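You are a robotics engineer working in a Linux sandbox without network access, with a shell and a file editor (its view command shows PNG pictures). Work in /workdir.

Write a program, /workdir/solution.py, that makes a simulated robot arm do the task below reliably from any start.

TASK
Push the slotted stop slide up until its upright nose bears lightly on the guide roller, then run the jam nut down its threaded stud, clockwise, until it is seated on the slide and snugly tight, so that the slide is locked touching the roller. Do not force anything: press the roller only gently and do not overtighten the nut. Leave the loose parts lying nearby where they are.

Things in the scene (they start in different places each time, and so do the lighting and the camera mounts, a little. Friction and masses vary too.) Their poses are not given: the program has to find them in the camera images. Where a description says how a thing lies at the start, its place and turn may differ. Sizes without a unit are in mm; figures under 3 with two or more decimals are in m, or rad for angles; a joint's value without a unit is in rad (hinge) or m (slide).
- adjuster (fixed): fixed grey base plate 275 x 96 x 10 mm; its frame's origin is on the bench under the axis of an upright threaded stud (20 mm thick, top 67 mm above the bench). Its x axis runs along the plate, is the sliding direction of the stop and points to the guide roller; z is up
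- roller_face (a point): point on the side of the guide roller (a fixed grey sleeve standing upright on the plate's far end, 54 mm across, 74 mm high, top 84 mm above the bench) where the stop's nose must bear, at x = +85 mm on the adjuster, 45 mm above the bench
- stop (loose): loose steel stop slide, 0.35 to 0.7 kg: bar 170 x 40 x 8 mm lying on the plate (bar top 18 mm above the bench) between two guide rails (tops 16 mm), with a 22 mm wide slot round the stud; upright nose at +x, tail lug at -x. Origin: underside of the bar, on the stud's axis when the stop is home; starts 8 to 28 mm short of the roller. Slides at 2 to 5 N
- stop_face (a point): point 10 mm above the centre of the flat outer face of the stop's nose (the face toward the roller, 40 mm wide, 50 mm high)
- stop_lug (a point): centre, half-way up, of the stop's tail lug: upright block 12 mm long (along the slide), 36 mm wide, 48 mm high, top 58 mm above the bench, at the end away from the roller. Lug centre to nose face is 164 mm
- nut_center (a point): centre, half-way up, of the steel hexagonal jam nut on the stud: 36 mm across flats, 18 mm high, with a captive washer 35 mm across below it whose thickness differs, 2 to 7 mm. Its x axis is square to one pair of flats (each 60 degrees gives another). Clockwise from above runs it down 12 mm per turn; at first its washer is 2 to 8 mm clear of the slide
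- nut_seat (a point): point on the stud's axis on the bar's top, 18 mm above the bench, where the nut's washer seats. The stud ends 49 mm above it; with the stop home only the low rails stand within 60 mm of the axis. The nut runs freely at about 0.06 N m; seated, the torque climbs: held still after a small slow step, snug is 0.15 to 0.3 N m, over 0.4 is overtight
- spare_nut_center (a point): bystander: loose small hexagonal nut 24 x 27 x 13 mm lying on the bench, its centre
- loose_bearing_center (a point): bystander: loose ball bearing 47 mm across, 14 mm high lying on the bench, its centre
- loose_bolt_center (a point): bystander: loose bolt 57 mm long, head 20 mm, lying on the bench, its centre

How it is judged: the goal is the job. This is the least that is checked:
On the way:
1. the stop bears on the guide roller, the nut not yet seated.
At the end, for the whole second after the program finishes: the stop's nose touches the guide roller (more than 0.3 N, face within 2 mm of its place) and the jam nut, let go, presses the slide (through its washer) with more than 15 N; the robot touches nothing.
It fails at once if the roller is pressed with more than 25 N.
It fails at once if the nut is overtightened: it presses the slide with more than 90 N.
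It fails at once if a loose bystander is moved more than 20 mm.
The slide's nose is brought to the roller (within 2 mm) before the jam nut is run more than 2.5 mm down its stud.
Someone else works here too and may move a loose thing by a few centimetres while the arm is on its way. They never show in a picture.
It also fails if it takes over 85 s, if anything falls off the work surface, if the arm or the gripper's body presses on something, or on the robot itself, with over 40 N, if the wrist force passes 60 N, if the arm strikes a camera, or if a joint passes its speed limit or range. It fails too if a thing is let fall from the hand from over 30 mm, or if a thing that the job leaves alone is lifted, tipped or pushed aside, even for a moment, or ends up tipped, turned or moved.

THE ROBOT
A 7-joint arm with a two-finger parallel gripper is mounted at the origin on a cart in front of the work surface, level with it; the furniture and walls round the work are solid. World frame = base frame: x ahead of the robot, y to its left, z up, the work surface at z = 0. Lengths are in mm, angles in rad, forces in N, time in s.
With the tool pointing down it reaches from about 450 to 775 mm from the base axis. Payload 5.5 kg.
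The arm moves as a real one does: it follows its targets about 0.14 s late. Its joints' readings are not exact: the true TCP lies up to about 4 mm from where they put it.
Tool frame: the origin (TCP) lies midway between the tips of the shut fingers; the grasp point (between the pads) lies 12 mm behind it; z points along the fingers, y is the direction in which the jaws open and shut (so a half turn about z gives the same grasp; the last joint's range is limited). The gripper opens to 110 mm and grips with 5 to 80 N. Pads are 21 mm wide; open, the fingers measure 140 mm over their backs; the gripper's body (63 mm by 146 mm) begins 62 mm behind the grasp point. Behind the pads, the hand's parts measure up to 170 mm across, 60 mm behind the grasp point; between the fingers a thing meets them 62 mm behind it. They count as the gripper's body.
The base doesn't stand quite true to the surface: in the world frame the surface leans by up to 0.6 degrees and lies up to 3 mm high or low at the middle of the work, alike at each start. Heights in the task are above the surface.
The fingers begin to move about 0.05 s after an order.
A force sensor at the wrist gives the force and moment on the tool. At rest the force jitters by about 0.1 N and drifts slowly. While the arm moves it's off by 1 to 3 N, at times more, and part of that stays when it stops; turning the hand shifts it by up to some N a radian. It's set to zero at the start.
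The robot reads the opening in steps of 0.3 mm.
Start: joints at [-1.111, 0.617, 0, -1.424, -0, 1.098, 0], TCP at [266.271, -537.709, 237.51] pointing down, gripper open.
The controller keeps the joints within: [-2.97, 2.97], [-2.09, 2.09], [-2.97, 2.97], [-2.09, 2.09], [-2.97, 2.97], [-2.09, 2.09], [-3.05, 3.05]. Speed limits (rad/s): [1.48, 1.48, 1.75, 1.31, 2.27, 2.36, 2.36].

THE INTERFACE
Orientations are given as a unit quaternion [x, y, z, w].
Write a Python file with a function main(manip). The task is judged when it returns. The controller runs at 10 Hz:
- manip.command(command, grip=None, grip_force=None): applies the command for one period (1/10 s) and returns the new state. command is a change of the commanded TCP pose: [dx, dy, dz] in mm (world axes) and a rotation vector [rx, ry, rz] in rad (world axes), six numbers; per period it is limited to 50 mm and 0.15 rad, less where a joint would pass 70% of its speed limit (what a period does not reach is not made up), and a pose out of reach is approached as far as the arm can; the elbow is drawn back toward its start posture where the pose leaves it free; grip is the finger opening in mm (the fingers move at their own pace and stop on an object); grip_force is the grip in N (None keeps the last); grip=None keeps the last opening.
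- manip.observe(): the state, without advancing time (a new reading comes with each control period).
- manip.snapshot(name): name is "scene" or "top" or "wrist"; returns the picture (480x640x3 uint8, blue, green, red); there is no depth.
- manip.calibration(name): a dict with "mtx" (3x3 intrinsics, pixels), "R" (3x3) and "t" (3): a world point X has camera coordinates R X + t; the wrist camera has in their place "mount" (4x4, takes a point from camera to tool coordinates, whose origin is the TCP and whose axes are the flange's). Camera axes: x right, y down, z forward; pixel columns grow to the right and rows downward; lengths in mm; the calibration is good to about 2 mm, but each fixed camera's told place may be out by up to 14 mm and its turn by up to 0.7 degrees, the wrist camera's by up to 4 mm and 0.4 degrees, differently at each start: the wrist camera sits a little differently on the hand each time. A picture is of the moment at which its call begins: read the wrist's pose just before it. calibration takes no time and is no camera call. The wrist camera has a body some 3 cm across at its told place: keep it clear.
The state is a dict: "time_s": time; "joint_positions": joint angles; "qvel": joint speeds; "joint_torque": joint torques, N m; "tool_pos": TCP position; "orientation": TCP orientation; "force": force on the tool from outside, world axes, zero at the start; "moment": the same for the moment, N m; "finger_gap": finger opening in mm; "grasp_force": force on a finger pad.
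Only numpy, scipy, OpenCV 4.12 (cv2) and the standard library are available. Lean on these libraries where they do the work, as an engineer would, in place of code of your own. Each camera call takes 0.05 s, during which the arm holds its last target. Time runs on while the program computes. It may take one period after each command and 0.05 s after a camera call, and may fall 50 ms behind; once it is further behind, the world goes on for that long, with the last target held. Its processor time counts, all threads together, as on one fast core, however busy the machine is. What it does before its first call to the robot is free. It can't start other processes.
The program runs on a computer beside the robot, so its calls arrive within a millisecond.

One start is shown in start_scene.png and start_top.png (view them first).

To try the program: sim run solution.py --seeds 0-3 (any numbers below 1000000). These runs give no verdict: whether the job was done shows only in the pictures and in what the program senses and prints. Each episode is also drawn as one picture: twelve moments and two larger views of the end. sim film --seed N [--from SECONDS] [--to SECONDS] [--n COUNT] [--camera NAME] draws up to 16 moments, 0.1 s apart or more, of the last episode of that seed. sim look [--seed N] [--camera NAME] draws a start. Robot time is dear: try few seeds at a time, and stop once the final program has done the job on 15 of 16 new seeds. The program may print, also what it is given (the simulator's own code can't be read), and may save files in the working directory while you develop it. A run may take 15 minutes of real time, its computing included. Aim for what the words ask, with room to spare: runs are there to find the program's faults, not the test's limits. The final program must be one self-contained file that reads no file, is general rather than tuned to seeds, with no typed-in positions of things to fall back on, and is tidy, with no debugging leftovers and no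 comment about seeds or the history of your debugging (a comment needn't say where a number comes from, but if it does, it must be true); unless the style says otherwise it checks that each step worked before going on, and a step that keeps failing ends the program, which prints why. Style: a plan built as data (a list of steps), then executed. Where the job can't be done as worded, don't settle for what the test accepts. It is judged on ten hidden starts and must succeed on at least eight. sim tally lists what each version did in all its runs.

View /workdir/start_scene.png

View /workdir/start_top.png

```bash
cd /workdir; ls -la; sim --help; sim run --help; sim look --help; sim film --help; nproc
```

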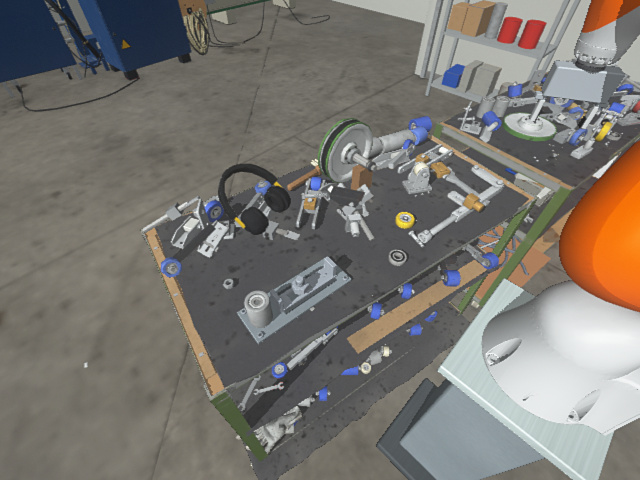

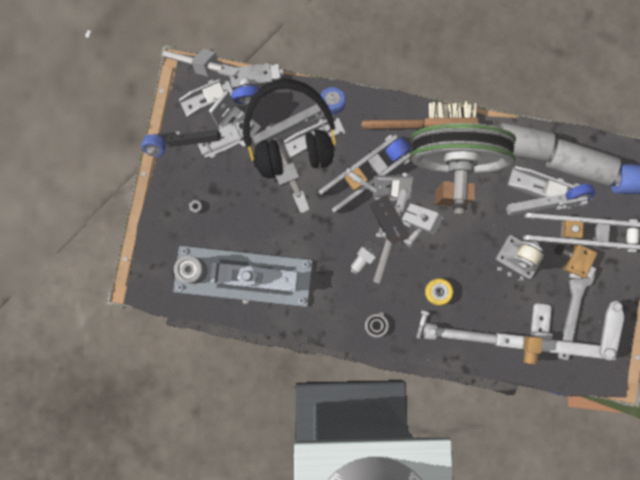

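```text
total 852
drwxr-xr-x  3 agent agent   4096 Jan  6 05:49 .
drwxr-xr-x 23 root  root    4096 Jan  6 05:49 ..
drwxr-xr-x  2 agent agent   4096 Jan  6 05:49 pics
-rw-r--r--  1 agent agent 441814 Jan  1  1970 start_scene.png
-rw-r--r--  1 agent agent 415248 Jan  1  1970 start_top.png
usage: sim [-h] {run,look,film,tally} ...

positional arguments:
  {run,look,film,tally}

options:
  -h, --help            show this help message and exit
usage: sim run [-h] [--seeds SEEDS] [--film] program

positional arguments:
  program

options:
  -h, --help     show this help message and exit
  --seeds SEEDS
  --film
usage: sim look [-h] [--seed SEED] [--camera CAMERA]

options:
  -h, --help       show this help message and exit
  --seed SEED
  --camera CAMERA
usage: sim film [-h] [--seed SEED] [--from START] [--to STOP] [--n N]
                [--camera CAMERA]

options:
  -h, --help       show this help message and exit
  --seed SEED
  --from START
  --to STOP
  --n N
  --camera CAMERA
4
```

```bash
cd /workdir; for s in 1 2 3 4 5 6; do sim look --seed $s --camera top; done; sim look --seed 1 --camera wrist; ls -la pics; sim tally
```

```text
picture: /workdir/pics/look_1.png
picture: /workdir/pics/look_2.png
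picture: /workdir/pics/look_3.png
picture: /workdir/pics/look_4.png
picture: /workdir/pics/look_5.png
picture: /workdir/pics/look_6.png
picture: /workdir/pics/look_7.png
total 2948
drwxr-xr-x 2 agent agent   4096 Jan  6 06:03 .
drwxr-xr-x 3 agent agent   4096 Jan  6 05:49 ..
-rw-r--r-- 1 agent agent 423942 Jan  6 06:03 look_1.png
-rw-r--r-- 1 agent agent 422278 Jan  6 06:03 look_2.png
-rw-r--r-- 1 agent agent 420496 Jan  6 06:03 look_3.png
-rw-r--r-- 1 agent agent 420259 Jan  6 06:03 look_4.png
-rw-r--r-- 1 agent agent 422712 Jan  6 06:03 look_5.png
-rw-r--r-- 1 agent agent 420423 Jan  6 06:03 look_6.png
-rw-r--r-- 1 agent agent 466523 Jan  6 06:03 look_7.png
no runs yet
```

```bash
cd /workdir; python3 -c "
import cv2,numpy as np
I=[cv2.imread(f'pics/look_{i}.png') for i in range(1,7)]
cv2.imwrite('m.png',np.vstack([np.hstack(I[:3]),np.hstack(I[3:])]))"
```

View /workdir/m.png

View /workdir/pics/look_7.png

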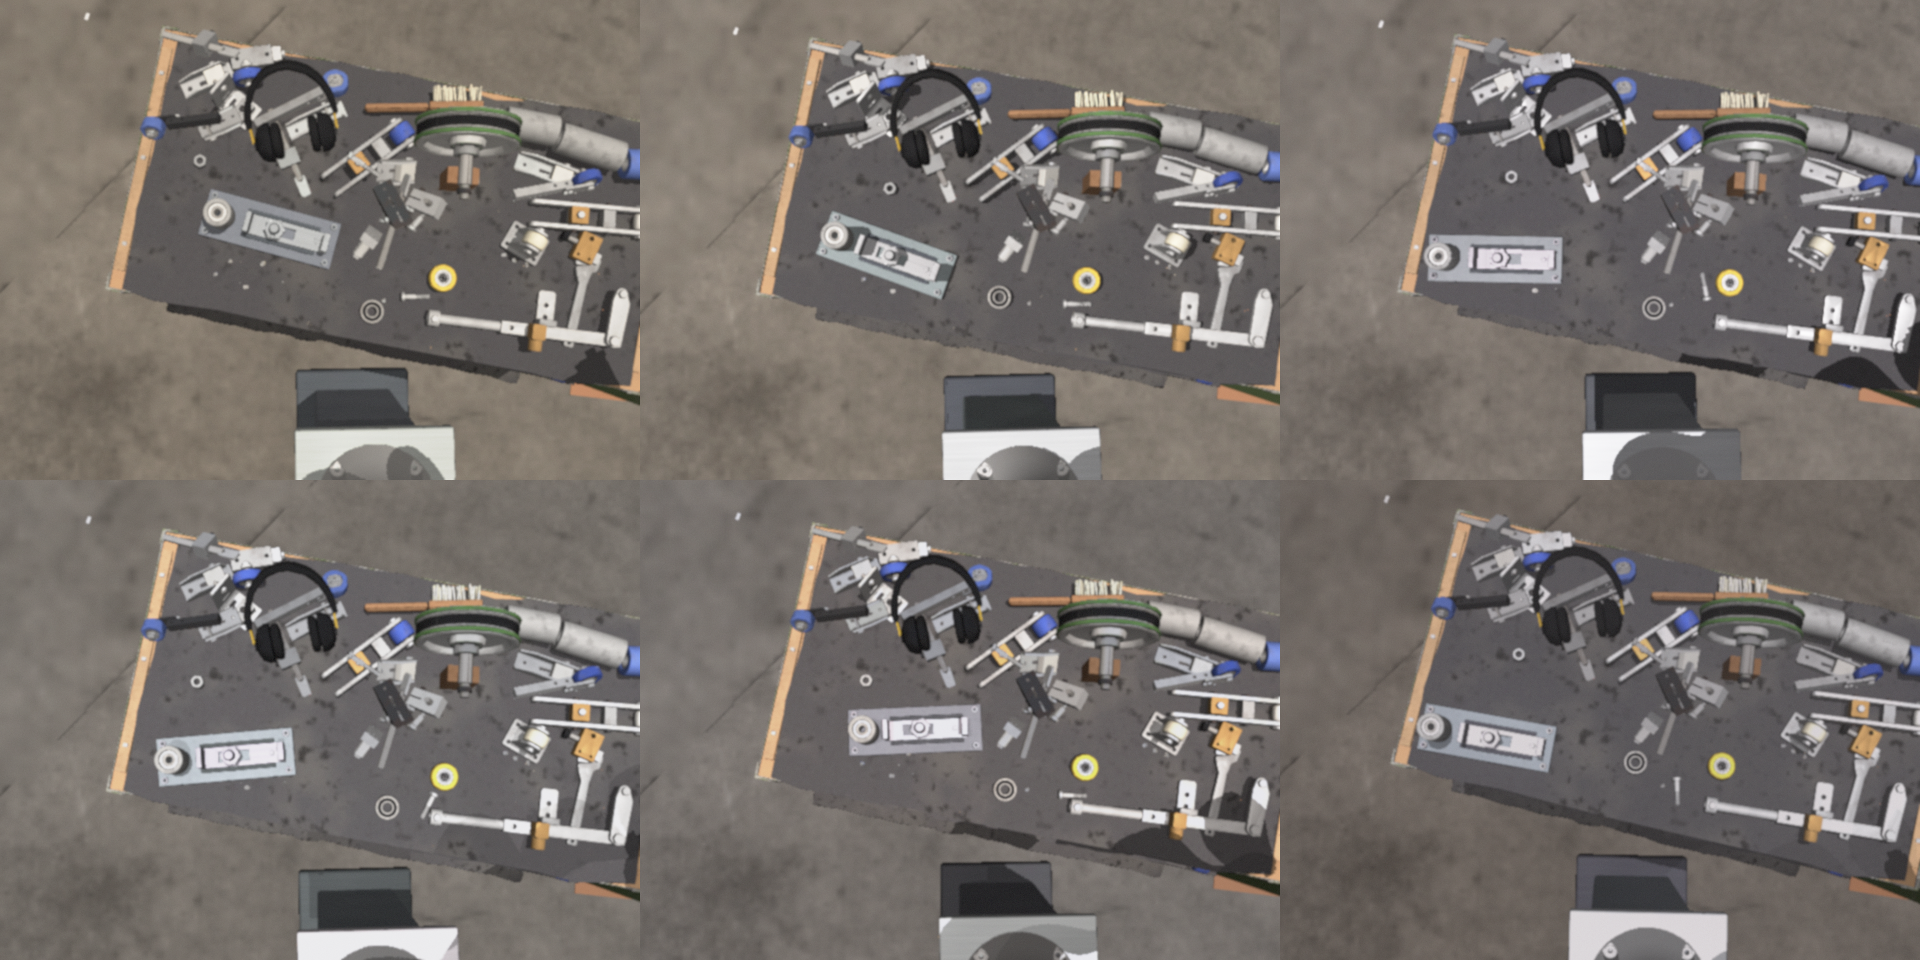

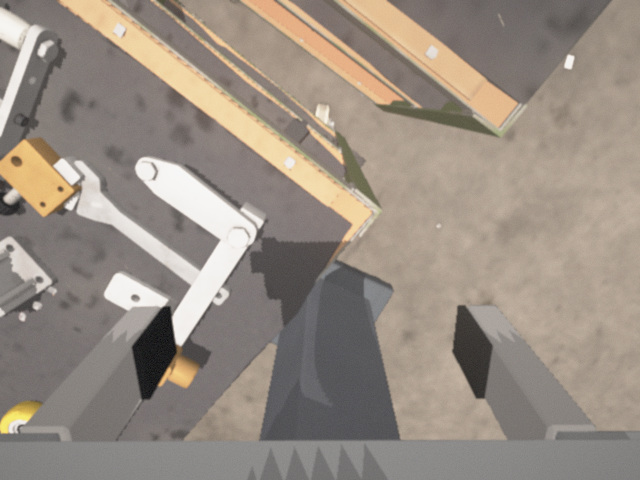

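```bash
cd /workdir; mkdir -p d; cat > p0.py <<'E'
import numpy as np, cv2, pickle, time
def main(m):
    s=m.observe()
    d={'s':s}
    for n in ('top','scene','wrist'):
        d[n]=(m.snapshot(n),m.calibration(n))
    np.set_printoptions(precision=3,suppress=True)
    print(s)
    for n in ('top','scene','wrist'): print(n,d[n][1])
    k=int(abs(d['top'][1]['t'][0])*1000)
    print(k)
    pickle.dump(d,open(f'd/p0_{k}.pkl','wb'))
E
sim run p0.py --seeds 0-1; ls d
```

```text
seed 0: ran (1.45 s)
  peaks (forces smoothed over 0.04 s; joint_speed as a share of its limit): {'wrist_N': 0.03, 'joint_speed': 0.0}
  printed:
    {'time_s': 0.0, 'joint_positions': array([-1.111,  0.617,  0.   , -1.424, -0.   ,  1.098,  0.   ]), 'qvel': array([-0.001, -0.   , -0.   ,  0.   ,  0.   ,  0.001,  0.   ]), 'joint_torque': array([ -0.172, -59.987,  -0.482,  24.746,  -0.643,  -0.008,   0.044]), 'tool_pos': array([ 266.285, -537.72 ,  237.518]), 'orientation': array([ 0.527,  0.85 , -0.   ,  0.001]), 'force': array([0., 0., 0.]), 'moment': array([-0.004, -0.003, -0.006]), 'grasp_force': 0.0, 'finger_gap': 110.476}
    top {'mtx': array([[672.647,   0.   , 319.879],
           [  0.   , 672.647, 241.91 ],
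           [  0.   ,   0.   ,   1.   ]]), 'R': array([[-0.003, -1.   , -0.004],
           [-0.996,  0.003, -0.087],
           [ 0.087,  0.004, -0.996]]), 't': array([ 128.054,  557.108, 1325.335])}
    scene {'mtx': array([[326.988,   0.   , 320.36 ],
           [  0.   , 326.988, 238.526],
           [  0.   ,   0.   ,   1.   ]]), 'R': array([[-0.753, -0.658, -0.023],
           [-0.473,  0.564, -0.677],
           [ 0.459, -0.499, -0.735]]), 't': array([449.289, 229.026, 682.841])}
    wrist {'mtx': array([[401.788,   0.   , 324.5  ],
           [  0.   , 401.788, 234.451],
           [  0.   ,   0.   ,   1.   ]]), 'mount': array([[   0.   ,    0.945,    0.327,  -85.912],
           [  -1.   ,    0.   ,   -0.   ,   -1.93 ],
           [  -0.   ,   -0.327,    0.945, -137.399],
           [   0.   ,    0.   ,    0.   ,    1.   ]])}
    128054
seed 1: ran (1.45 s)
  peaks (forces smoothed over 0.04 s; joint_speed as a share of its limit): {'wrist_N': 0.03, 'joint_speed': 0.0}
  printed:
    {'time_s': 0.0, 'joint_positions': array([-1.111,  0.617,  0.   , -1.424,  0.   ,  1.098, -0.   ]), 'qvel': array([-0.001,  0.   ,  0.001,  0.001,  0.   ,  0.001,  0.   ]), 'joint_torque': array([ -0.165, -59.939,  -0.458,  24.803,  -0.6  ,   0.011,   0.044]), 'tool_pos': array([ 266.271, -537.698,  237.5  ]), 'orientation': array([ 0.527,  0.85 , -0.   ,  0.001]), 'force': array([0., 0., 0.]), 'moment': array([ 0.006, -0.014,  0.004]), 'grasp_force': 0.0, 'finger_gap': 110.476}
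    top {'mtx': array([[672.647,   0.   , 319.879],
           [  0.   , 672.647, 241.91 ],
           [  0.   ,   0.   ,   1.   ]]), 'R': array([[-0.019, -1.   , -0.005],
           [-0.998,  0.019, -0.063],
           [ 0.063,  0.004, -0.998]]), 't': array([ 128.539,  512.525, 1328.092])}
    scene {'mtx': array([[326.988,   0.   , 320.36 ],
           [  0.   , 326.988, 238.526],
           [  0.   ,   0.   ,   1.   ]]), 'R': array([[-0.706, -0.708, -0.011],
           [-0.512,  0.522, -0.683],
           [ 0.489, -0.476, -0.731]]), 't': array([489.239, 254.834, 660.977])}
    wrist {'mtx': array([[401.788,   0.   , 324.5  ],
           [  0.   , 401.788, 234.451],
           [  0.   ,   0.   ,   1.   ]]), 'mount': array([[   0.   ,    0.945,    0.327,  -85.912],
           [  -1.   ,    0.   ,   -0.   ,   -1.93 ],
           [  -0.   ,   -0.327,    0.945, -137.398],
           [   0.   ,    0.   ,    0.   ,    1.   ]])}
    128538
2 run
p0_128054.pkl
p0_128538.pkl
```

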